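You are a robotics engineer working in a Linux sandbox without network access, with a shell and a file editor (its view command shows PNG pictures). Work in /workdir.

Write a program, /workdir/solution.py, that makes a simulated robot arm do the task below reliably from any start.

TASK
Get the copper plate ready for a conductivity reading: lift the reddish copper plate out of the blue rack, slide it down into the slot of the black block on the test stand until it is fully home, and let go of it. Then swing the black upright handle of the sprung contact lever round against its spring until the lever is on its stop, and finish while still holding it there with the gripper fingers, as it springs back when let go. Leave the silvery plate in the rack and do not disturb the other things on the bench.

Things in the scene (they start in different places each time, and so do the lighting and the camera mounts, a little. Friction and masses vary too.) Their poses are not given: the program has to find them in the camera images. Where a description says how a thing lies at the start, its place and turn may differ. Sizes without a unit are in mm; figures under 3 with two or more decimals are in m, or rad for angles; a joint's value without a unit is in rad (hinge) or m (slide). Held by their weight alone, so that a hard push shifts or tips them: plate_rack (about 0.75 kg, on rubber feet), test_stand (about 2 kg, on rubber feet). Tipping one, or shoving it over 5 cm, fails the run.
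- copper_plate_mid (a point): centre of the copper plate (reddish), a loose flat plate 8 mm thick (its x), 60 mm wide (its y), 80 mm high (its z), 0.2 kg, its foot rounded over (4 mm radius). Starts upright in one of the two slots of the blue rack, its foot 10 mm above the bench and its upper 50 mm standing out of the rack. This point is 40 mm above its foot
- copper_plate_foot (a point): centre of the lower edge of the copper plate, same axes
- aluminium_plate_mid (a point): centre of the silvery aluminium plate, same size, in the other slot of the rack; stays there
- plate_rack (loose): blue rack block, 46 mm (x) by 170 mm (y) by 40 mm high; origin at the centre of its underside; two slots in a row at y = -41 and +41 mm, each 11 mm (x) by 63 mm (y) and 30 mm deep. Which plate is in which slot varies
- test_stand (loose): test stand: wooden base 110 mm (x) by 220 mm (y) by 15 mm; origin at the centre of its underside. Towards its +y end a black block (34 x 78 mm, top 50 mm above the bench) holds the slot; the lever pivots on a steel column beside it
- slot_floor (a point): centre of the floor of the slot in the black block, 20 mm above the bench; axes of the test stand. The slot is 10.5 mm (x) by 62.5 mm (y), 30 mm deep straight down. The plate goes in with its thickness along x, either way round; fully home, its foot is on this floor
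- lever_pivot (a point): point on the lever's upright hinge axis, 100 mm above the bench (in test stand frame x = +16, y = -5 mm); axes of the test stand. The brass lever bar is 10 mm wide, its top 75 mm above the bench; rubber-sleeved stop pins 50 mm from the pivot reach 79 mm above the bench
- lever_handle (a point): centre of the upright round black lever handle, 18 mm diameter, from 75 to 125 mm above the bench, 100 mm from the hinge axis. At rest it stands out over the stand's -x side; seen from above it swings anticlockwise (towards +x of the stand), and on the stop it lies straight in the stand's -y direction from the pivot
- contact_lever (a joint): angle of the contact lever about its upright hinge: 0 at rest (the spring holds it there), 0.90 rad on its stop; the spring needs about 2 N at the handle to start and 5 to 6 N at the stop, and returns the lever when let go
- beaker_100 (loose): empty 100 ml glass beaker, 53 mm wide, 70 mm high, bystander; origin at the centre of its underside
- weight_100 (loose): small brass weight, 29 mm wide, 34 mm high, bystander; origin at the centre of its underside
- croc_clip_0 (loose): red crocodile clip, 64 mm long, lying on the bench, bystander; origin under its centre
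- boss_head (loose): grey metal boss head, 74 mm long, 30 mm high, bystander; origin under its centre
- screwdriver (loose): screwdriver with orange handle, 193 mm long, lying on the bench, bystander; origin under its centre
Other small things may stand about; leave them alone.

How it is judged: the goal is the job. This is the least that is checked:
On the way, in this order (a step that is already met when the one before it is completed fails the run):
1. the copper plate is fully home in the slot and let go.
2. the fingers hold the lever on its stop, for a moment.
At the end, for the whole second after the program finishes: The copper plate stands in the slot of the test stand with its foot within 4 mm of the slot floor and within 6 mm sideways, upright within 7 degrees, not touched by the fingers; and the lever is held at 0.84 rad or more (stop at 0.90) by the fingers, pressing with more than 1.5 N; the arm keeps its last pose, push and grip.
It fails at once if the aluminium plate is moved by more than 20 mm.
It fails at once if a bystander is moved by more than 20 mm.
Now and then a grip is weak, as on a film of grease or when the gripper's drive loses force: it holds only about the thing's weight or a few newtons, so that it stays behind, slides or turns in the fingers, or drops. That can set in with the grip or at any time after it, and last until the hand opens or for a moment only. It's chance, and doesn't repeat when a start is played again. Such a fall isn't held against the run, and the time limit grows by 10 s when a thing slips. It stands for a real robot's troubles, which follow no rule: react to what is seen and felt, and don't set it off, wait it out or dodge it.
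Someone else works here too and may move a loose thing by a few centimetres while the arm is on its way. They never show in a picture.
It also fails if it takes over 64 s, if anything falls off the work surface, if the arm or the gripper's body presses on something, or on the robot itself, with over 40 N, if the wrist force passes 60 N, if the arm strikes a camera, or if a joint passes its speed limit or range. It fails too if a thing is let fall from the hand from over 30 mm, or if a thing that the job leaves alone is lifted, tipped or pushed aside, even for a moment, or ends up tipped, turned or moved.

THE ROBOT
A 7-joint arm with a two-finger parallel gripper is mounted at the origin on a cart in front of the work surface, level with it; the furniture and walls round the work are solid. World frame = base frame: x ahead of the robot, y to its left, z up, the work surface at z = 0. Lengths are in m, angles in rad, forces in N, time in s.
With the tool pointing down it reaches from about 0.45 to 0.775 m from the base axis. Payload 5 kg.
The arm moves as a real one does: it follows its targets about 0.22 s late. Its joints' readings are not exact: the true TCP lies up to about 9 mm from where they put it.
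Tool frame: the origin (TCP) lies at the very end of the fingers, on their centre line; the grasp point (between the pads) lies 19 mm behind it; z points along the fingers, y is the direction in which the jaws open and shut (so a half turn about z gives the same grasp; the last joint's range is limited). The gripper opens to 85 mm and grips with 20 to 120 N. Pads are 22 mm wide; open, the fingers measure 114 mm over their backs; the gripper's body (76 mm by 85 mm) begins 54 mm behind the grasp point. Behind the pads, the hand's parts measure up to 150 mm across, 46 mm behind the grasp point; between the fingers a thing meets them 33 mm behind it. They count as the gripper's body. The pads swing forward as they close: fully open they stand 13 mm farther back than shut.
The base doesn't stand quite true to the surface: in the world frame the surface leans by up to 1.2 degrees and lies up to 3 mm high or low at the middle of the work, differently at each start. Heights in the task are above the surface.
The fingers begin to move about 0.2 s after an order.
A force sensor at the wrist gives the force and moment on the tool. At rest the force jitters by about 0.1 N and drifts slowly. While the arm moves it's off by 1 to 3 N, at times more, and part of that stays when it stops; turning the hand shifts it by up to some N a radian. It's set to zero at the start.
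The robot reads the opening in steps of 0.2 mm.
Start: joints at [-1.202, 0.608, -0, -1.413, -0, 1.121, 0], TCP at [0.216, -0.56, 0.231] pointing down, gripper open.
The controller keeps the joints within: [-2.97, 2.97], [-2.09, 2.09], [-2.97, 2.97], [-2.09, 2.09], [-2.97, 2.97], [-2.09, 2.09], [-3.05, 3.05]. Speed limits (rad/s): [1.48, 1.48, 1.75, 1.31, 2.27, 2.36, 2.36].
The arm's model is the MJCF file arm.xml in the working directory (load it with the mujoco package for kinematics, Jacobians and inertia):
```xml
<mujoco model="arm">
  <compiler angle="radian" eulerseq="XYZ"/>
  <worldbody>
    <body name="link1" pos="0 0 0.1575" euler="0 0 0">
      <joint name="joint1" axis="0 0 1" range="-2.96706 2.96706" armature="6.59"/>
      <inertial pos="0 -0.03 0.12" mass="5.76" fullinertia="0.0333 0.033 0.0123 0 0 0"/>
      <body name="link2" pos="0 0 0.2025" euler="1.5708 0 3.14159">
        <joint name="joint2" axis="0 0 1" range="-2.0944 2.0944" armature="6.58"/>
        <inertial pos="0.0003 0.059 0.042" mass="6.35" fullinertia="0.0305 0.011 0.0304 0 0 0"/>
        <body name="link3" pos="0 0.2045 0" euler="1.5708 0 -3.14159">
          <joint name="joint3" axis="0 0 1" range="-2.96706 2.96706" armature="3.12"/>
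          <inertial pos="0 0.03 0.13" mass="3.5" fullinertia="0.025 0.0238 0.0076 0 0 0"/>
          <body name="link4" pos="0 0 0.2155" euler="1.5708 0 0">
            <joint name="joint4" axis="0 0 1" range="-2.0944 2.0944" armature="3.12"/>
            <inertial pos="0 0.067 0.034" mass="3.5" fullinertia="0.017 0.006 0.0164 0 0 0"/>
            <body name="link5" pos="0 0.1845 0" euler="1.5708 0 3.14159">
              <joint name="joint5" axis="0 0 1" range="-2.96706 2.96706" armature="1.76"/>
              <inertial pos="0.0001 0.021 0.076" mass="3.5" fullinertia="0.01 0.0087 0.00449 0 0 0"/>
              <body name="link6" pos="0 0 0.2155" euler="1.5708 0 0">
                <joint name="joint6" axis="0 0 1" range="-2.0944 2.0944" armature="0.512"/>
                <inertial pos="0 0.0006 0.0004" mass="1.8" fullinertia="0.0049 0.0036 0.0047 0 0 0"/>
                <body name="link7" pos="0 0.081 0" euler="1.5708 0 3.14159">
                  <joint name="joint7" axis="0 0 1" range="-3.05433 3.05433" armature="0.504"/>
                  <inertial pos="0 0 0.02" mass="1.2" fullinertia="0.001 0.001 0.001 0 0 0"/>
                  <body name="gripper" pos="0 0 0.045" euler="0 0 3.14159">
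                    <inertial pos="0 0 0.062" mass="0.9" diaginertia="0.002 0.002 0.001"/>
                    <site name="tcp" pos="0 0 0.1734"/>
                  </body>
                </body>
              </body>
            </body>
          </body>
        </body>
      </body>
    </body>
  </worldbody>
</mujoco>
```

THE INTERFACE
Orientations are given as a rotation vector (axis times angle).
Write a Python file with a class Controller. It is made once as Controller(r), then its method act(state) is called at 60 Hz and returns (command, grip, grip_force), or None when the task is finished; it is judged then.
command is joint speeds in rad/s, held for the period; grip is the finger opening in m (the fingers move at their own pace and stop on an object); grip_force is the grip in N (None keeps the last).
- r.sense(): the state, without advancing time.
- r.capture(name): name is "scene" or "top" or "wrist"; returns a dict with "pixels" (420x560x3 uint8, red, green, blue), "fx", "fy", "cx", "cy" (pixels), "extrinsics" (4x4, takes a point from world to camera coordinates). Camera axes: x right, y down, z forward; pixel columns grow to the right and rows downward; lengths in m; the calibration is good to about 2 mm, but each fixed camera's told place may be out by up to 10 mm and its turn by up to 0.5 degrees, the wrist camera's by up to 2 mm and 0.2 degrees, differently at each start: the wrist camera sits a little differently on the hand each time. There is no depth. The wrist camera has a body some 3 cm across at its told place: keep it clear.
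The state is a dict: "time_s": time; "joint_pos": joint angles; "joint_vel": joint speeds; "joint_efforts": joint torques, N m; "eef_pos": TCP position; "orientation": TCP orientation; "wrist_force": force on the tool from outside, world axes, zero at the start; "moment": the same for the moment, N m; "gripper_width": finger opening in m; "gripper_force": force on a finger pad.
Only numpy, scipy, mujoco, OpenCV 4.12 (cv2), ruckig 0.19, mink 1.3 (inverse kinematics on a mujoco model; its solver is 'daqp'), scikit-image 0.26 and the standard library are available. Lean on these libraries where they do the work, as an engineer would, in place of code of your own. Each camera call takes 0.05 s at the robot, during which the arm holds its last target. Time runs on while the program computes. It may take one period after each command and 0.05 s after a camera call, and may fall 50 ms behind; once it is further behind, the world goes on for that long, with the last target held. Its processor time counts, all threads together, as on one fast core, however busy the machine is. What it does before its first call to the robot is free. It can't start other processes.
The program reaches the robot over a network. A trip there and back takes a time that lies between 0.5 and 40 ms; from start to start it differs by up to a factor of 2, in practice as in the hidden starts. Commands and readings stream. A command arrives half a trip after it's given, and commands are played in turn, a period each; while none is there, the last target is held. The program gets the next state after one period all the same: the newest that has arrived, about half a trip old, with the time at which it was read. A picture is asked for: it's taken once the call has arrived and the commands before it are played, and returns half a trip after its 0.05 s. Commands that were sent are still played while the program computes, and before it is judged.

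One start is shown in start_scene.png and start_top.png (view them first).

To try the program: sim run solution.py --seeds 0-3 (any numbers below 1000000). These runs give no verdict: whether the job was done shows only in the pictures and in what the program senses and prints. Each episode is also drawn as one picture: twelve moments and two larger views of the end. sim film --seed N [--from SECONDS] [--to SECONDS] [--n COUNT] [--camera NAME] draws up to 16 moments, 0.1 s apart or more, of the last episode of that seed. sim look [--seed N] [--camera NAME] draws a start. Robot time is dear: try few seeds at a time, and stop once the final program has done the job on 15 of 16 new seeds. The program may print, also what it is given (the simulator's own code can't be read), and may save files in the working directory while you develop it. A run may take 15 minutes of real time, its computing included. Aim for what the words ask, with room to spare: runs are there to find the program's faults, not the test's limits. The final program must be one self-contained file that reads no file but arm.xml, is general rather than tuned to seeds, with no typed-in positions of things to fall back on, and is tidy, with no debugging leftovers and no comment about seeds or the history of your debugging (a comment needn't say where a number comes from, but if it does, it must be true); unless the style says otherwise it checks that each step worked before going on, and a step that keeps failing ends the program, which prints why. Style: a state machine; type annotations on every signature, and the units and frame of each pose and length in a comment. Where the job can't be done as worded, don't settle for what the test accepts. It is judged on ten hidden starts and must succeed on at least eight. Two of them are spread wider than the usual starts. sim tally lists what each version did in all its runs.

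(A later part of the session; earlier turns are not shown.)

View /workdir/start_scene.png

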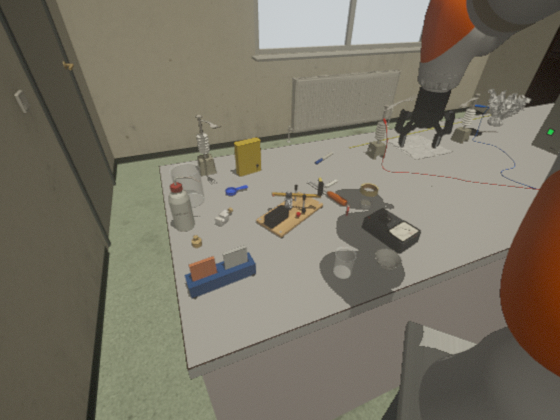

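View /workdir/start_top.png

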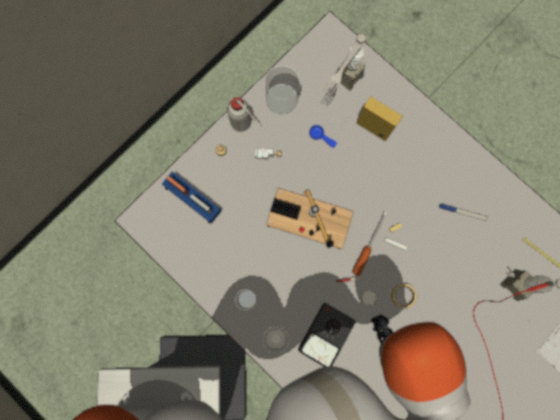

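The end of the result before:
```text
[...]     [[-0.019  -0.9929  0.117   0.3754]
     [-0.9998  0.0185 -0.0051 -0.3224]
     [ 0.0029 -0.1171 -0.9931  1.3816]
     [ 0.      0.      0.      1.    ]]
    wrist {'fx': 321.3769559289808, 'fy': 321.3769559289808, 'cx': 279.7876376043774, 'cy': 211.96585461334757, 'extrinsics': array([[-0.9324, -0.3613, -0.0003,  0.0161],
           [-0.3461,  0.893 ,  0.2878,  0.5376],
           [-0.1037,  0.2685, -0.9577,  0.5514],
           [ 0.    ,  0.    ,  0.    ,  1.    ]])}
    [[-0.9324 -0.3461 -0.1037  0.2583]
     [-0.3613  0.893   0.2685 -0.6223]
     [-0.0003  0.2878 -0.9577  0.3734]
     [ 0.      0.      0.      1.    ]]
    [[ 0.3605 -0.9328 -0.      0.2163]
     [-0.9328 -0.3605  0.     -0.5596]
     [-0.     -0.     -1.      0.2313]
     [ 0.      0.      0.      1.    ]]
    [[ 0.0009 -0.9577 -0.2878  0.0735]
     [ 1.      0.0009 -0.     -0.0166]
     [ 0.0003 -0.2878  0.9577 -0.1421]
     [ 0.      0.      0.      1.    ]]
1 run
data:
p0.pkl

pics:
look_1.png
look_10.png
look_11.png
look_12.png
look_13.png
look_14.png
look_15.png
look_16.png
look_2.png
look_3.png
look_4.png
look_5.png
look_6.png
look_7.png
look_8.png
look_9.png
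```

```bash
cd /workdir; cat > dev/probe1.py <<'E'
import numpy as np, pickle, cv2, mujoco, mink, ruckig, time, os
from scipy.spatial.transform import Rotation as R
np.set_printoptions(precision=4,suppress=True,linewidth=150)
DT=1/60
def rot(yaw): return (R.from_euler('z',yaw)*R.from_euler('x',np.pi)).as_matrix()
def back(c,uv,z):
    T=np.linalg.inv(c['extrinsics']); uv=np.atleast_2d(uv)
    d=np.c_[(uv[:,0]-c['cx'])/c['fx'],(uv[:,1]-c['cy'])/c['fy'],np.ones(len(uv))]@T[:3,:3].T
    return T[:3,3]+d*((z-T[2,3])/d[:,2])[:,None]
def rect(c,mask,z,size):
    n,l,s,_=cv2.connectedComponentsWithStats(cv2.morphologyEx(mask.astype(np.uint8),cv2.MORPH_CLOSE,np.ones((3,3))))
    best=None
    for i in range(1,n):
        if s[i,4]<200: continue
        v,u=np.nonzero(l==i); P=back(c,np.c_[u,v],z)[:,:2]
        ce,wh,a=cv2.minAreaRect((P*1000).astype(np.float32))
        a=np.radians(a)
        if wh[0]>wh[1]: wh=wh[::-1]; a+=np.pi/2
        e=abs(wh[0]-size[0])+abs(wh[1]-size[1])
        if best is None or e<best[0]: best=(e,np.array(ce)/1000,(a+np.pi/2)%np.pi-np.pi/2)
    return best
class Controller:
    def __init__(s,r):
        s.r=r; s.m=mujoco.MjModel.from_xml_path('arm.xml'); s.cfg=mink.Configuration(s.m)
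        s.ft=mink.FrameTask('tcp','site',1,1); s.pt=mink.PostureTask(s.m,np.array([0,0,1e-2,0,0,0,0]));s.pt.set_target(np.zeros(7))
        s.g=s.run(); s.grip=.085; s.shots=[]; s.log=[]
    def act(s,st):
        s.st=st
        v=next(s.g,None)
        s.log.append((st,s.cfg.q.copy(),s.p.copy()))
        if v is None:
            pickle.dump((s.shots,s.log),open(f'data/p1_{len(os.listdir("data"))}.pkl','wb')); return None
        return v,s.grip,60
    def step(s,p):
        s.p=np.array(p)
        s.ft.set_target(mink.SE3.from_rotation_and_translation(mink.SO3.from_matrix(rot(p[3])),s.p[:3]))
        v=mink.solve_ik(s.cfg,[s.ft,s.pt],DT,'daqp',1e-8); s.cfg.integrate_inplace(v,DT); return v
    def move(s,p,v=.3):
        o=ruckig.Ruckig(4,DT); i=ruckig.InputParameter(4); out=ruckig.OutputParameter(4)
        i.current_position=list(s.p); i.target_position=list(p); i.max_velocity=[v,v,v,1.2]; i.max_acceleration=[1,1,1,3];i.max_jerk=[8,8,8,20]
        i.synchronization=ruckig.Synchronization.Phase
        while True:
            r=o.update(i,out); out.pass_to_input(i); yield s.step(out.new_position)
            if r!=ruckig.Result.Working: break
    def wait(s,t):
        for _ in range(int(t/DT)): yield s.step(s.p)
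    def shot(s,tag,cam='wrist'):
        yield from s.wait(.6)
        c=s.r.capture(cam); s.shots.append((tag,c,s.r.sense())); return c
    def run(s):
        s.cfg.update(s.st['joint_pos']); T=s.cfg.get_transform_frame_to_world('tcp','site').as_matrix()
        s.p=np.r_[T[:3,3],np.arctan2(T[1,0],T[0,0])]
        c=yield from s.shot('top','top'); yield from s.shot('scene','scene')
        im=c['pixels'].astype(np.float32); w=np.median(im[120:300,150:450].reshape(-1,3),0); im/=w
        r,g,b=im.transpose(2,0,1)
        rk=rect(c,(b>1.6*r)&(b>.25),.03,(46,170)); sd=rect(c,(r>1.35*b)&(g>1.1*b)&(g>.5*r)&(r>.4),.015,(110,220))
        print(rk,sd)
        def at(o,x,y,z,dyaw):
            a=o[2]; return np.r_[o[1]+np.array([[np.cos(a),-np.sin(a)],[np.sin(a),np.cos(a)]])@[x,y],z,a+dyaw]
        for y,z in((.07,.23),(.07,.16),(.07,.12)):
            yield from s.move(at(sd,0,y,z,-np.pi/2)); yield from s.shot('stand')
        yield from s.move(at(sd,0,.07,.2,-np.pi/2))
        yield from s.move(at(sd,0,.0,.2,-np.pi/2)); yield from s.shot('stand')
        yield from s.move(at(sd,0,.0,.17,0)); yield from s.shot('stand')
        yield from s.move(at(sd,0,.0,.17,np.pi/2)); yield from s.shot('stand')
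        yield from s.move(at(rk,0,.04,.2,-np.pi/2)); yield from s.shot('rack')
        s.grip=.045
        yield from s.move(at(rk,0,.04,.13,-np.pi/2)); yield from s.shot('rack')
        yield from s.move(at(rk,0,-.04,.13,-np.pi/2)); yield from s.shot('rack')
        yield from s.shot('top','top'); yield from s.shot('scene','scene')
E
sim run dev/probe1.py --seeds 1; cat > dev/show.py <<'E'
import pickle,sys,cv2,numpy as np
shots=pickle.load(open(sys.argv[1],'rb'))[0]
I=[s[1]['pixels'][...,::-1] for s in shots]
if len(sys.argv)>2: I=[I[int(k)] for k in sys.argv[2].split(',')]
while len(I)%3: I.append(I[0]*0)
cv2.imwrite('m1.png',np.vstack([np.hstack(I[i:i+3]) for i in range(0,len(I),3)]))
E
python dev/show.py data/p1_1.pkl 2,3,4,5,6,7,8,9,10
```

View /workdir/m1.png

```text
seed 1: ran (22.34 s)
  peaks (forces smoothed over 0.04 s; joint_speed as a share of its limit): {'wrist_N': 2.32, 'joint_speed': 0.58}
  printed:
    (0.4915275573730469, array([ 0.5354, -0.1309]), np.float64(-0.6086205928732422)) (14.9754638671875, array([ 0.4705, -0.3869]), np.float64(-0.19394257585614838))
seed 1 drawn, picture: /workdir/pics/film_2_1.png
1 run
```

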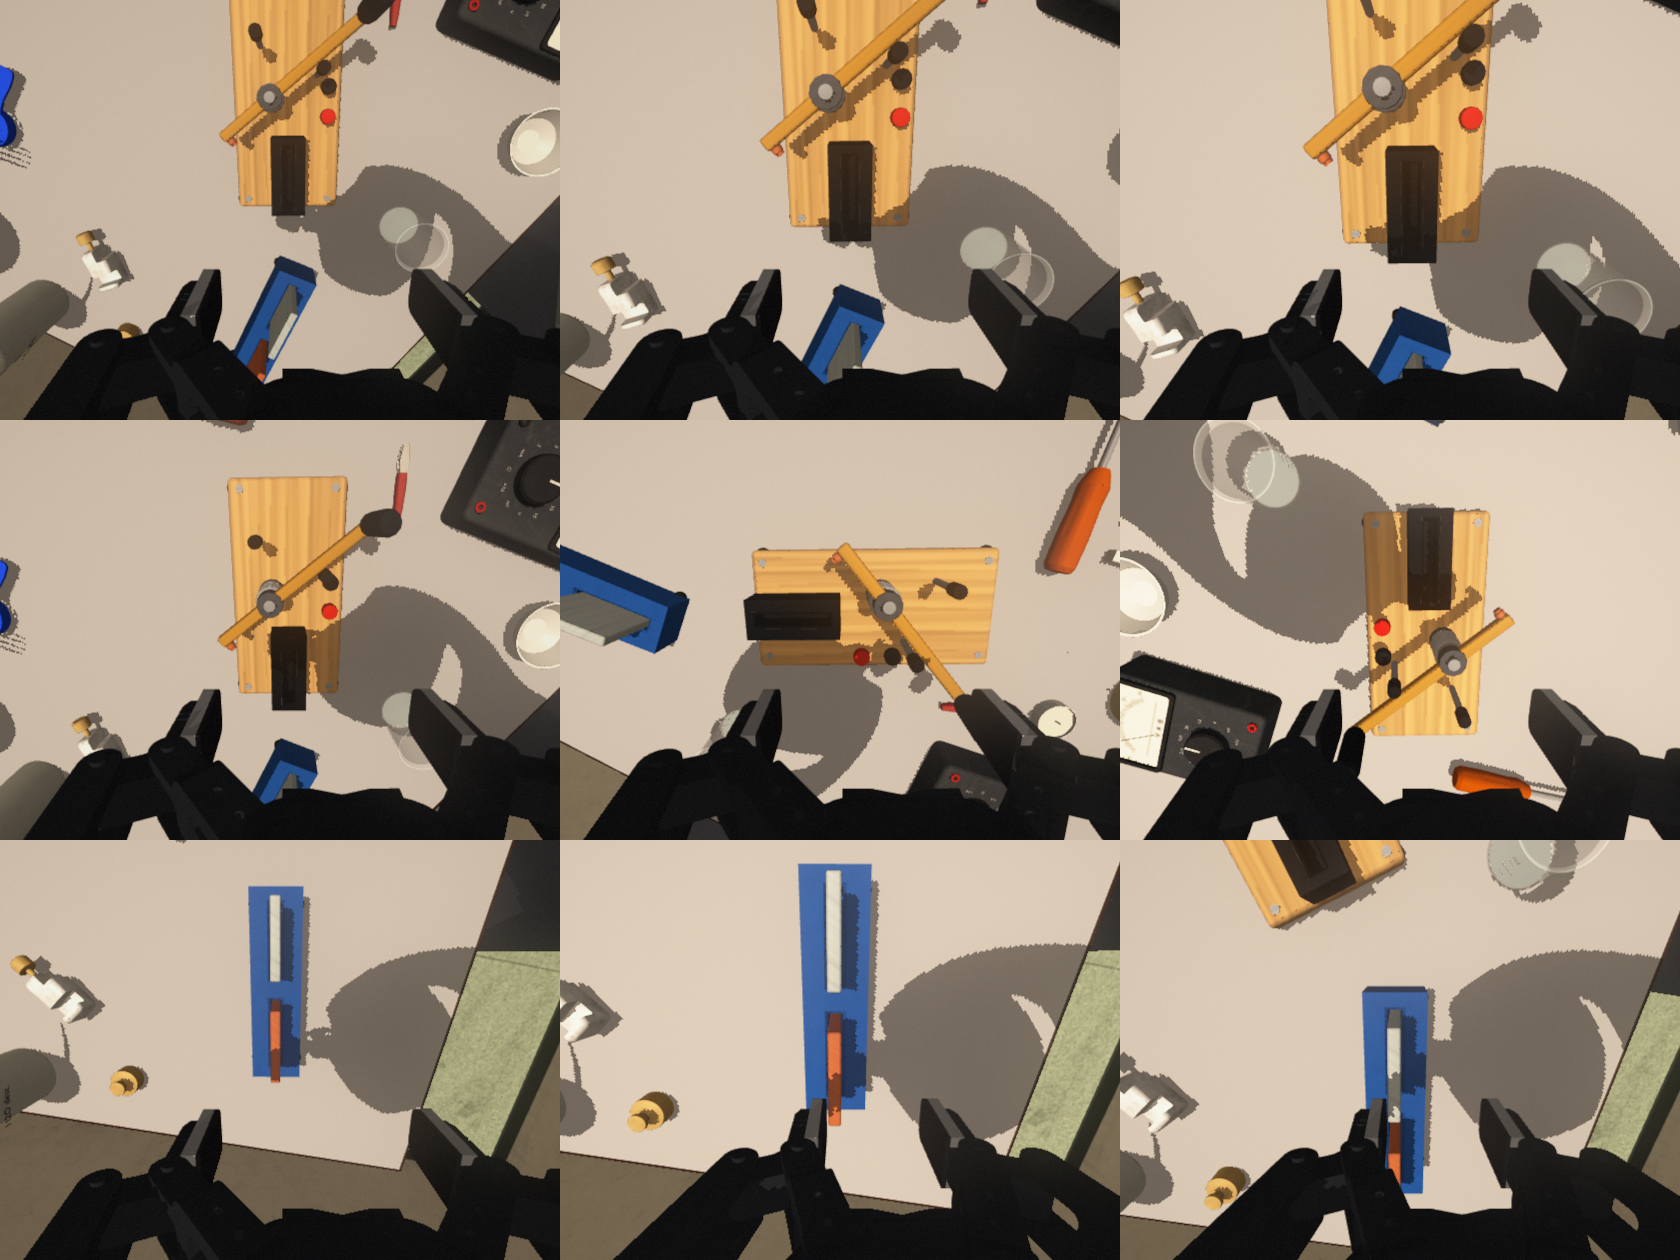

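```bash
cd /workdir; cat > dev/a1.py <<'E'
import pickle,cv2,numpy as np
from scipy.spatial.transform import Rotation as R
np.set_printoptions(precision=4,suppress=True,linewidth=150)
shots,log=pickle.load(open('data/p1_1.pkl','rb'))
for t,c,st in shots[2:11]:
    T=np.eye(4);T[:3,:3]=R.from_rotvec(st['orientation']).as_matrix();T[:3,3]=st['eef_pos']
    M=np.linalg.inv(T)@np.linalg.inv(c['extrinsics']); print(M[:3,3],R.from_matrix(M[:3,:3]).as_euler('xyz',True),st['wrist_force'],st['moment'],st['gripper_width'])
for st,q,p in log[::12][:60]: print(round(st['time_s'],2),(st['joint_pos']-q),st['eef_pos']-p[:3],st['wrist_force'])
a=shots[4][1]['pixels'][60:280,170:400,::-1]; b=shots[9][1]['pixels'][80:300,170:400,::-1]
g=lambda x:cv2.resize((255*(x/255)**.55).astype(np.uint8),None,fx=4,fy=4,interpolation=cv2.INTER_NEAREST)
cv2.imwrite('m1.png',np.hstack([g(a),g(b)]))
E
python dev/a1.py
```

View /workdir/m1.png

```text
[ 0.0736 -0.0166 -0.1421] [-16.7261  -0.0161  89.944 ] [-0.0041  0.2003 -0.1347] [-0.0038 -0.0147 -0.0045] 0.08493
[ 0.0735 -0.0166 -0.1421] [-16.7267  -0.0139  89.9481] [-0.1887 -0.0587 -0.0128] [-0.0022 -0.0066 -0.0016] 0.08493
[ 0.0735 -0.0166 -0.1421] [-16.7264  -0.0164  89.9474] [-0.2918 -0.0984  0.1319] [-0.0095 -0.0089  0.0035] 0.08493
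[ 0.0735 -0.0166 -0.1421] [-16.7261  -0.0167  89.9483] [-0.1857  0.0462  0.1704] [-0.0052  0.0028 -0.0018] 0.08493
[ 0.0735 -0.0166 -0.1421] [-16.7243  -0.0149  89.9556] [ 0.2461  0.4357 -0.016 ] [-0.0054 -0.016   0.0063] 0.08493
[ 0.0736 -0.0166 -0.1421] [-16.7256  -0.0163  89.9525] [-0.3273  1.0435  0.2303] [ 0.0101 -0.0098  0.0067] 0.08493
[ 0.0735 -0.0166 -0.1421] [-16.7273  -0.0167  89.9424] [-0.4427 -0.2141 -0.0562] [-0.0017 -0.0123 -0.0035] 0.08493
[ 0.0735 -0.0166 -0.1421] [-16.7258  -0.0138  89.9467] [-0.4372 -0.1507  0.1411] [ 0.0132 -0.0141 -0.0018] 0.04503
[ 0.0735 -0.0166 -0.1421] [-16.7262  -0.0135  89.9488] [-0.3826 -0.0821 -0.0147] [ 0.0056 -0.0094 -0.0112] 0.04503
0.0 [-0.  0.  0.  0.  0.  0. -0.] [ 0. -0.  0.] [0. 0. 0.]
0.2 [-0. -0. -0.  0.  0.  0. -0.] [-0. -0.  0.] [-0.0402 -0.0496 -0.1156]
0.4 [-0.  0. -0. -0.  0. -0. -0.] [-0. -0. -0.] [ 0.1022  0.0154 -0.009 ]
0.6 [ 0. -0. -0. -0. -0.  0.  0.] [-0.  0.  0.] [-0.0106 -0.0578  0.0912]
0.85 [-0.  0. -0.  0. -0. -0.  0.] [-0. -0. -0.] [-0.0389  0.0392  0.1287]
1.05 [-0.  0.  0.  0. -0. -0.  0.] [ 0. -0.  0.] [ 0.0307 -0.047  -0.0053]
1.25 [-0.  0.  0.  0.  0. -0. -0.] [ 0. -0.  0.] [ 0.0312 -0.098   0.0979]
1.51 [-0.0254  0.012  -0.0001  0.0201  0.      0.008  -0.0504] [-0.012  -0.0108  0.0001] [-0.7192 -0.4378  0.2722]
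1.71 [-0.1028  0.0376 -0.0004  0.0622 -0.0001  0.0246 -0.1996] [-0.0466 -0.0422  0.0002] [-2.7586 -2.0126 -0.8316]
1.91 [-0.1476  0.0318 -0.0002  0.0524 -0.      0.0206 -0.2806] [-0.0627 -0.0582  0.0004] [0.2801 0.7158 1.4517]
2.11 [-0.1595  0.0086 -0.0001  0.015  -0.      0.0063 -0.3   ] [-0.0655 -0.0616  0.0004] [-1.4184  0.8509 -0.5421]
2.31 [-0.1537 -0.0165 -0.     -0.0256 -0.     -0.009  -0.29  ] [-0.0635 -0.06    0.0004] [1.9239 0.1785 1.6804]
2.51 [-0.0868 -0.0188  0.0002 -0.03    0.     -0.0112 -0.1662] [-0.0363 -0.035   0.0002] [1.0856 2.8288 1.1828]
2.71 [-0.0202 -0.0049  0.0003 -0.0079  0.     -0.0031 -0.0398] [-0.0083 -0.0082  0.    ] [ 1.2717 -0.232   0.4304]
2.91 [-0.0034 -0.0008  0.0001 -0.0014  0.     -0.0005 -0.0068] [-0.0014 -0.0014  0.    ] [-0.1808 -0.0016 -0.0517]
3.11 [-0.0005 -0.0001 -0.     -0.0002 -0.     -0.0001 -0.0011] [-0.0002 -0.0002 -0.    ] [-0.1391 -0.0642 -0.0375]
3.36 [-0.0001 -0.0009  0.      0.0008  0.      0.0016 -0.0001] [-0.     -0.      0.0008] [-0.3899  0.0937  0.0072]
3.56 [-0.     -0.0257  0.      0.0206  0.      0.0459 -0.    ] [ 0.0001 -0.0001  0.0221] [-0.5369 -0.1308  0.767 ]
3.76 [ 0.     -0.0479  0.      0.0291 -0.      0.0766 -0.    ] [ 0.0003 -0.0002  0.0376] [0.8558 0.2162 0.1936]
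3.96 [-0.     -0.02   -0.      0.0104  0.      0.0307  0.    ] [ 0.0001 -0.0001  0.015 ] [-1.0217  0.0937 -2.9337]
4.16 [-0.     -0.0036 -0.      0.0019  0.      0.0058  0.    ] [-0.     -0.      0.0027] [ 0.0076  0.0402 -0.0913]
4.36 [-0.     -0.0006  0.      0.0003  0.      0.001  -0.    ] [-0.     -0.      0.0004] [-0.0612  0.0624  0.1724]
4.56 [-0.     -0.0001 -0.      0.0001  0.      0.0001 -0.    ] [ 0.     -0.      0.0001] [-0.2646  0.0447 -0.0028]
4.81 [-0.     -0.0136  0.      0.0054 -0.      0.0189 -0.    ] [ 0.     -0.      0.0096] [-0.2825  0.0204  0.6786]
5.01 [-0.     -0.0369 -0.      0.0116 -0.      0.048   0.    ] [ 0.0002 -0.0001  0.025 ] [-0.7717 -0.2154  1.3679]
5.21 [ 0.     -0.0134  0.      0.0037  0.      0.0174  0.    ] [ 0.     -0.      0.0089] [-0.0181  0.2099 -1.1179]
5.41 [-0.     -0.0024 -0.      0.0006 -0.      0.0032  0.    ] [-0.     -0.      0.0016] [-0.4443 -0.267  -0.5665]
5.61 [-0.     -0.0004 -0.      0.0001 -0.      0.0005  0.    ] [-0.     -0.      0.0003] [-0.286   0.0548  0.0369]
5.87 [-0.      0.0002  0.     -0.     -0.     -0.0003  0.    ] [ 0.     -0.     -0.0001] [-0.0883  0.0183  0.1839]
6.07 [-0.      0.0256 -0.     -0.007  -0.     -0.0324 -0.    ] [-0.0001  0.     -0.017 ] [ 0.0654 -0.445  -0.2794]
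6.27 [-0.      0.0584  0.     -0.0241 -0.     -0.082   0.    ] [-0.      0.     -0.0417] [-0.1724  0.1096 -0.065 ]
6.47 [ 0.      0.0331 -0.     -0.0176  0.     -0.0509 -0.    ] [ 0.0004 -0.0002 -0.0251] [-0.2169 -0.1528  0.3897]
6.67 [ 0.0051  0.0043 -0.     -0.008  -0.     -0.0128  0.0051] [ 0.0008  0.003  -0.0052] [-0.5942 -0.4039  1.2675]
6.87 [ 0.0462 -0.0237  0.0002 -0.0428  0.     -0.0192  0.0459] [ 0.0059  0.0292 -0.0008] [ 0.7762  1.9852 -0.0097]
7.07 [ 0.0511 -0.0312  0.0001 -0.054  -0.     -0.0228  0.0509] [ 0.007   0.0334 -0.0001] [ 0.45   -0.5751  0.0238]
7.27 [ 0.0146 -0.0094 -0.0002 -0.0163 -0.     -0.007   0.0149] [ 0.0021  0.0096 -0.    ] [-0.407  -2.1202 -0.2609]
7.47 [ 0.0025 -0.0017 -0.0001 -0.0029 -0.     -0.0013  0.0027] [0.0003 0.0016 0.    ] [-0.08   -0.5234  0.5417]
7.67 [ 0.0004 -0.0003 -0.     -0.0005 -0.     -0.0002  0.0004] [0.0001 0.0003 0.    ] [-0.2184 -0.3166  0.0044]
7.92 [ 0.    -0.    -0.    -0.    -0.     0.     0.001] [0. 0. 0.] [-0.2505 -0.0302  0.0897]
8.12 [-0.     -0.0012  0.      0.0009 -0.      0.002   0.0532] [ 0.    -0.     0.001] [-0.1192  0.1441  0.3489]
8.32 [ 0.     -0.0038 -0.      0.0027  0.      0.0064  0.1681] [ 0.     -0.      0.0032] [-0.8071 -0.1674  0.1708]
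8.52 [ 0.     -0.0056 -0.      0.0038 -0.      0.0094  0.2478] [ 0.     -0.      0.0047] [-0.7924  0.2644  0.1742]
8.72 [ 0.     -0.0061  0.      0.004   0.      0.0101  0.2665] [0.     0.     0.0051] [-0.1615 -0.1758 -0.5231]
8.92 [-0.     -0.0063  0.      0.0039  0.      0.0101  0.2696] [ 0.     -0.      0.0052] [-1.399   0.55   -0.5131]
9.12 [ 0.     -0.0064 -0.      0.0037 -0.      0.0101  0.2701] [ 0.     -0.      0.0052] [-0.1832  0.2172  0.5229]
9.32 [-0.     -0.0061  0.      0.0034 -0.      0.0095  0.2574] [ 0.     -0.      0.0049] [ 0.468   0.336  -0.4737]
9.52 [-0.     -0.0041 -0.      0.0022 -0.      0.0062  0.1683] [ 0.     -0.      0.0032] [-0.2941  0.429  -0.0589]
9.72 [-0.     -0.0013  0.      0.0007 -0.      0.002   0.0547] [-0.     0.     0.001] [0.3804 0.2943 0.2542]
9.92 [-0.     -0.0002 -0.      0.0001 -0.      0.0004  0.0101] [-0.     -0.      0.0002] [ 0.0099  0.5185 -0.0872]
10.12 [ 0.     -0.     -0.      0.     -0.      0.      0.0017] [ 0. -0.  0.] [0.2851 0.3653 0.0225]
10.32 [-0.     -0.     -0.      0.      0.      0.      0.0003] [ 0. -0.  0.] [0.3548 0.3477 0.1174]
10.57 [-0.      0.     -0.     -0.      0.      0.      0.0254] [-0.  0. -0.] [0.2187 0.4396 0.0035]
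10.78 [-0.     -0.      0.      0.     -0.     -0.      0.1273] [ 0. -0.  0.] [-0.2401  1.0976  0.0103]
10.97 [-0.     -0.      0.      0.      0.     -0.      0.2311] [ 0. -0.  0.] [0.7305 0.352  0.9161]
11.18 [ 0.      0.     -0.      0.     -0.     -0.      0.2633] [ 0. -0.  0.] [-0.4191  0.3931  0.4499]
11.38 [-0.     -0.      0.      0.     -0.     -0.      0.2691] [ 0. -0.  0.] [0.4555 1.1136 0.8141]
11.57 [-0.     -0.      0.      0.      0.     -0.      0.2701] [ 0. -0.  0.] [-0.5175  0.776   0.2575]
11.78 [ 0.     -0.     -0.      0.     -0.     -0.      0.2677] [ 0. -0.  0.] [0.082  0.9761 0.2109]
11.97 [ 0.    -0.    -0.    -0.     0.    -0.     0.205] [-0.  0. -0.] [ 0.3145 -0.9928  0.7038]
12.18 [ 0.      0.     -0.      0.      0.     -0.      0.0879] [0. 0. 0.] [-0.6652  1.2076  0.3461]
```

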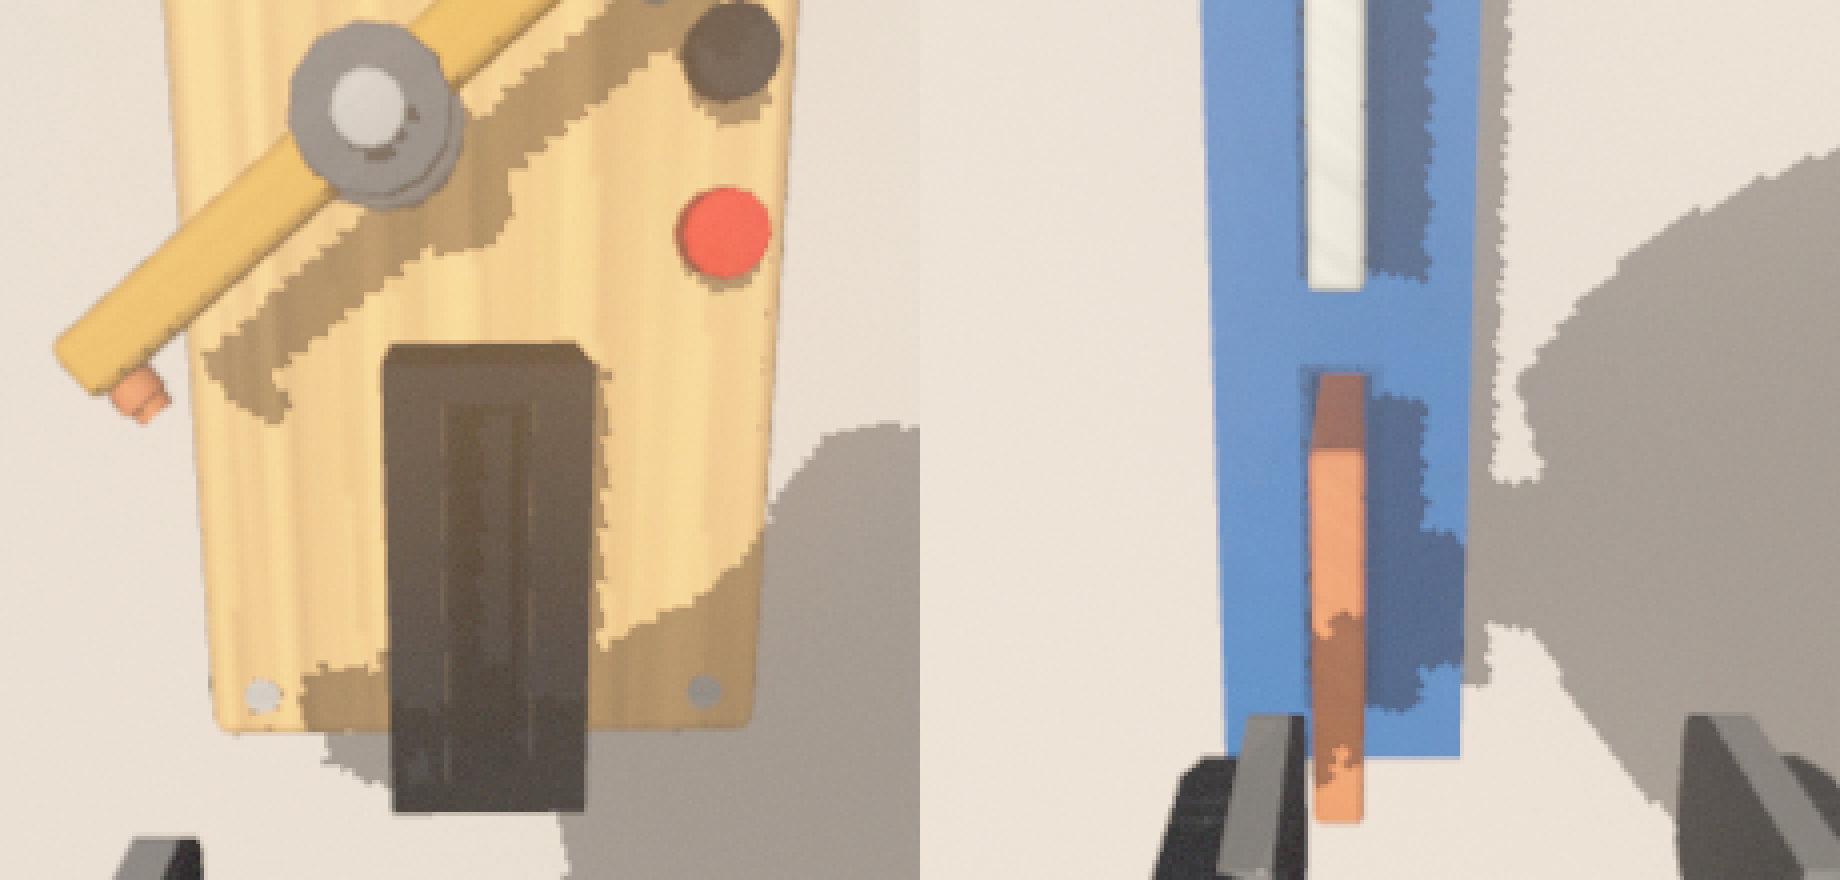

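```bash
cd /workdir; cat > dev/vis.py <<'E'
from __future__ import annotations
import itertools
from dataclasses import dataclass
import cv2, numpy as np
from scipy.optimize import least_squares
from scipy.spatial.transform import Rotation
Array=np.ndarray

def pose(xyz=(0,0,0), yaw=0.0, pitch=0.0, roll=0.0):
    m=np.eye(4); m[:3,:3]=Rotation.from_euler("ZYX",[yaw,pitch,roll]).as_matrix(); m[:3,3]=xyz; return m
def apply(m,p): return np.asarray(p)@m[:3,:3].T+m[:3,3]
def yaw_of(m): return float(np.arctan2(m[1,0],m[0,0]))
def ramp(x,lo,hi): return np.clip((x-lo)/(hi-lo),0,1)

class View:
    def __init__(self, shot):
        self.to_camera=np.asarray(shot["extrinsics"]); self.eye=np.linalg.inv(self.to_camera)[:3,3]
        self.focal=np.array([shot["fx"],shot["fy"]]); self.centre=np.array([shot["cx"],shot["cy"]])
        rgb=shot["pixels"].astype(np.float32)
        few=rgb[::6,::6].reshape(-1,3)
        few=few[few.min(1)>0.6*few.max(1)]
        few=few[few.sum(1)>=np.median(few.sum(1))]
        self.rgb=rgb/np.median(few,0)
        r,g,b=cv2.split(cv2.GaussianBlur(self.rgb,(3,3),0.6)+0.02)
        red=(r-g)/(r+g); yellow=(g-b)/(g+b)
        self.raw=(r,red,yellow)
        self.paint={
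         "blue":ramp((b-r)/(b+r),0.15,0.35),
         "wood":ramp(yellow,0.10,0.20)*ramp(red,0.22,0.16)*ramp(r,0.25,0.4),
         "black":ramp(np.maximum(r,b),0.48,0.30)*ramp(abs(r-b)/(r+b),0.35,0.2),
         "copper":ramp(red,0.14,0.20)*ramp(r,0.10,0.18),
        }
    def project(self,p):
        c=apply(self.to_camera,p); return c[...,:2]/c[...,2:]*self.focal+self.centre
    def sample(self,img,uv,outside=0.0):
        uv=uv.astype(np.float32)
        return cv2.remap(img,uv[...,0],uv[...,1],cv2.INTER_LINEAR,borderValue=(outside,)*3)

@dataclass(frozen=True)
class Box:
    paint:str; centre:tuple; size:tuple; foot:bool=True

def outline(box,eye,step=0.003):
    c,h=np.array(box.centre),np.array(box.size)/2
    P=[];D=[]
    for a in range(3):
        i,j=(a+1)%3,(a+2)%3
        for si,sj in itertools.product((-1,1),repeat=2):
            if (si*(eye[i]-c[i])>h[i])==(sj*(eye[j]-c[j])>h[j]): continue
            n=max(3,int(2*h[a]/step))
            p=np.tile(c,(n,1)); p[:,i]+=si*h[i]; p[:,j]+=sj*h[j]; p[:,a]+=np.linspace(-1,1,n)*(h[a]-0.002)
            if not box.foot and a!=2 and p[0,2]<c[2]: continue
            P.append(p); D.append(np.tile(np.eye(3)[a],(n,1)))
    return np.vstack(P),np.vstack(D)

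def find_edges(view,box,T,reach):
    P,D=outline(box,apply(np.linalg.inv(T),view.eye))
    uv=view.project(apply(T,P)); t=view.project(apply(T,P+1e-3*D))-uv
    n=t[:,::-1]*[1,-1]/np.linalg.norm(t,axis=1,keepdims=True)
    n*=np.sign(np.sum(n*(uv-view.project(apply(T,box.centre))),1))[:,None]
    s=np.arange(-reach-3,reach+3.1,0.5)
    prof=view.sample(view.paint[box.paint],uv[:,None]+s[:,None]*n[:,None],np.nan)
    k=np.r_[np.ones(6),0,-np.ones(6)]/6
    drop=np.nan_to_num(np.lib.stride_tricks.sliding_window_view(prof,13,1)@k); s=s[6:-6]
    best=np.argmax(drop*(1-0.3*abs(s)/reach),1)
    ok=drop[np.arange(len(P)),best]>0.45
    at=uv+s[best][:,None]*n
    f=np.arange(-2.5,2.6,0.5)
    col=view.sample(view.rgb,at[:,None]+f[:,None]*n[:,None])
    g=np.sum(np.diff(col,axis=1)*(col[:,-1]-col[:,0])[:,None],2)
    g=np.maximum(g-0.2*g.max(1,keepdims=True),0)+1e-9
    at+=(g@(f[1:]-0.25)/g.sum(1))[:,None]*n
    if box.paint=='wood': ok&=view.sample(view.paint['black'],(at+3*n)[:,None])[:,0]<0.5
    return P[ok],n[ok],at[ok]

def nudge(T,x):
    m=np.eye(4); m[:3,:3]=Rotation.from_rotvec(x[3:]).as_matrix(); m[:3,3]=x[:3]; return T@m

def fit(view,boxes,T0,spread,reaches=(12,6,3)):
    x=np.zeros(6); spread=np.asarray(spread)
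    for reach in reaches:
        P,n,at=map(np.vstack,zip(*(find_edges(view,b,nudge(T0,x*spread),reach) for b in boxes)))
        def miss(x): return np.sum(n*(view.project(apply(nudge(T0,x*spread),P))-at),1)
        sc=reach/6
        def res(x):
            e=miss(x); return np.r_[np.sign(e)*sc*np.sqrt(np.log1p((e/sc)**2)),x]
        x=least_squares(res,x,method='lm',xtol=1e-4,ftol=1e-4).x
    return nudge(T0,x*spread),miss(x),at

def search(view,boxes,xy,radius,yaws,cell=0.003):
    half=42; n=int(radius/cell)+half
    g=np.arange(-n,n+1)*cell; X,Y=np.meshgrid(g+xy[0],g+xy[1])
    maps=[view.sample(view.paint[b.paint]-0.5,view.project(np.dstack([X,Y,np.full_like(X,b.centre[2]+b.size[2]/2)]))) for b in boxes]
    t=np.arange(-half,half+1)*cell; U,V=np.meshgrid(t,t)
    best=(-np.inf,None)
    for yaw in yaws:
        x,y=U*np.cos(yaw)+V*np.sin(yaw),V*np.cos(yaw)-U*np.sin(yaw)
        score=0
        for b,m in zip(boxes,maps):
            d=np.maximum(abs(x-b.centre[0])-b.size[0]/2,abs(y-b.centre[1])-b.size[1]/2)
            ins=d<0; ring=(d>0)&(d<0.012)
            score=score+cv2.matchTemplate(m,(ins/ins.sum()-ring/ring.sum()).astype(np.float32),cv2.TM_CCORR)/len(boxes)
        _,top,_,(i,j)=cv2.minMaxLoc(score)
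        if top>best[0]: best=(top,pose((X[0,i+half],Y[j+half,0],0),yaw))
    return best
E
cat > dev/a2.py <<'E'
import sys,pickle,time; sys.path.insert(0,'dev')
from vis import *
np.set_printoptions(precision=4,suppress=True,linewidth=150)
shots,log=pickle.load(open('data/p1_1.pkl','rb'))
BASE=Box('wood',(0,0,.009),(.11,.22,.012)); BLOCK=Box('black',(0,.065,.0325),(.034,.078,.035)); RACK=Box('blue',(0,0,.021),(.046,.17,.038))
v=View(shots[0][1]); t=time.time()
s,S=search(v,[BASE,BLOCK],(.55,-.25),.35,np.radians(np.arange(0,360,6)));print(s,S[:3,3],yaw_of(S),time.time()-t)
s,K=search(v,[RACK],(.55,-.25),.35,np.radians(np.arange(-90,90,6)));print(s,K[:3,3],yaw_of(K))
I=[]
for tag,c,st in shots[2:11]:
    t=time.time();v=View(c); bx,T=([BASE,BLOCK],S) if tag=='stand' else ([RACK],K)
    s,T=search(v,bx,T[:2,3],.07,yaw_of(T)+np.radians(np.arange(-24,25,3)))
    T,e,at=fit(v,bx,T,[.01,.01,.006,.015,.015,.05])
    print(tag,round(s,2),T[:3,3]*1e3,Rotation.from_matrix(T[:3,:3]).as_euler('xyz',True),len(e),(abs(e)<.7).sum(),np.median(abs(e)),time.time()-t)
    if tag=='stand':
        for b in bx:
            T2,e2,_=fit(v,[b],T,[.01,.01,.006,.0001,.0001,.05],(6,3)); print('    ',apply(np.linalg.inv(T)@T2,b.centre)*1e3,np.median(abs(e2)))
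    im=c['pixels'][...,::-1].copy()
    for p,ee in zip(at,e): cv2.circle(im,tuple(int(round(k)) for k in p),1,(0,255,0) if abs(ee)<.7 else (0,0,255),-1)
    I.append(im)
cv2.imwrite('m1.png',np.vstack([np.hstack(I[i:i+3]) for i in range(0,len(I),3)]))
E
python dev/a2.py
```

View /workdir/m1.png

```text
0.5616909265518188 [ 0.463 -0.379  0.   ] -0.2094395102393201 0.1424102783203125
0.627771258354187 [ 0.535 -0.133  0.   ] -0.6283185307179586
stand 0.73 [ 477.6801 -397.8076    5.2766] [ -0.3999   0.228  -10.4448] 223 213 0.13825021555545225 0.05479884147644043
     [-0.0093 -6.3575  8.6955] 0.17740949066518963
     [ 0.022  64.8008 33.9334] 0.09191806559341337
stand 0.67 [ 478.0176 -397.0689    4.6005] [ -0.2606   0.1694 -10.4097] 203 190 0.19253829858131058 0.04817557334899902
     [-0.0039 -6.1386  8.5584] 0.14853922229469768
     [ 0.0507 64.7012 34.5547] 0.07475077185997873
stand 0.65 [ 478.217  -396.1436    4.1707] [ -0.2721   0.1357 -10.37  ] 183 163 0.24011356321320743 0.05523109436035156
     [-0.0083 -0.0007  8.6693] 0.17036012679039367
     [ 0.0612 64.0633 34.7158] 0.07312828086655035
stand 0.75 [ 476.1634 -403.5577    4.1119] [ -0.7731   0.2976 -10.4382] 256 231 0.1351907597468637 0.05402779579162598
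     [ 0.0206 -0.0168  8.9229] 0.11341984836730834
     [-0.0004 70.3674 34.8624] 0.11332670555424168
stand 0.72 [ 475.839  -399.1609    8.3623] [ -3.2592  -0.5028 -10.265 ] 268 210 0.2621590636788068 0.053202152252197266
     [-0.4517 -2.4854  3.577 ] 0.2977859228494661
     [-0.2713 65.5177 31.6306] 0.14393707381959836
stand 0.64 [ 474.4585 -401.0521    6.2788] [ -2.7434   1.2664 -10.7831] 271 224 0.24802181147644617 0.04928088188171387
     [ 0.2773 -1.7747  6.7699] 0.31034768505431715
     [-0.1876 65.456  34.3925] 0.16132812914054515
rack 0.72 [ 549.7432 -146.1374    5.0359] [ -0.233    0.084  -34.9489] 139 138 0.06740222768960494 0.029317617416381836
rack 0.7 [ 549.6174 -145.6782    5.0315] [ -0.4275  -0.0319 -34.9061] 134 134 0.08015836139660121 0.03133964538574219
rack 0.58 [ 551.9278 -142.6786    4.9163] [ -0.2525   0.0216 -34.9232] 130 104 0.11310089658881171 0.03458046913146973
```

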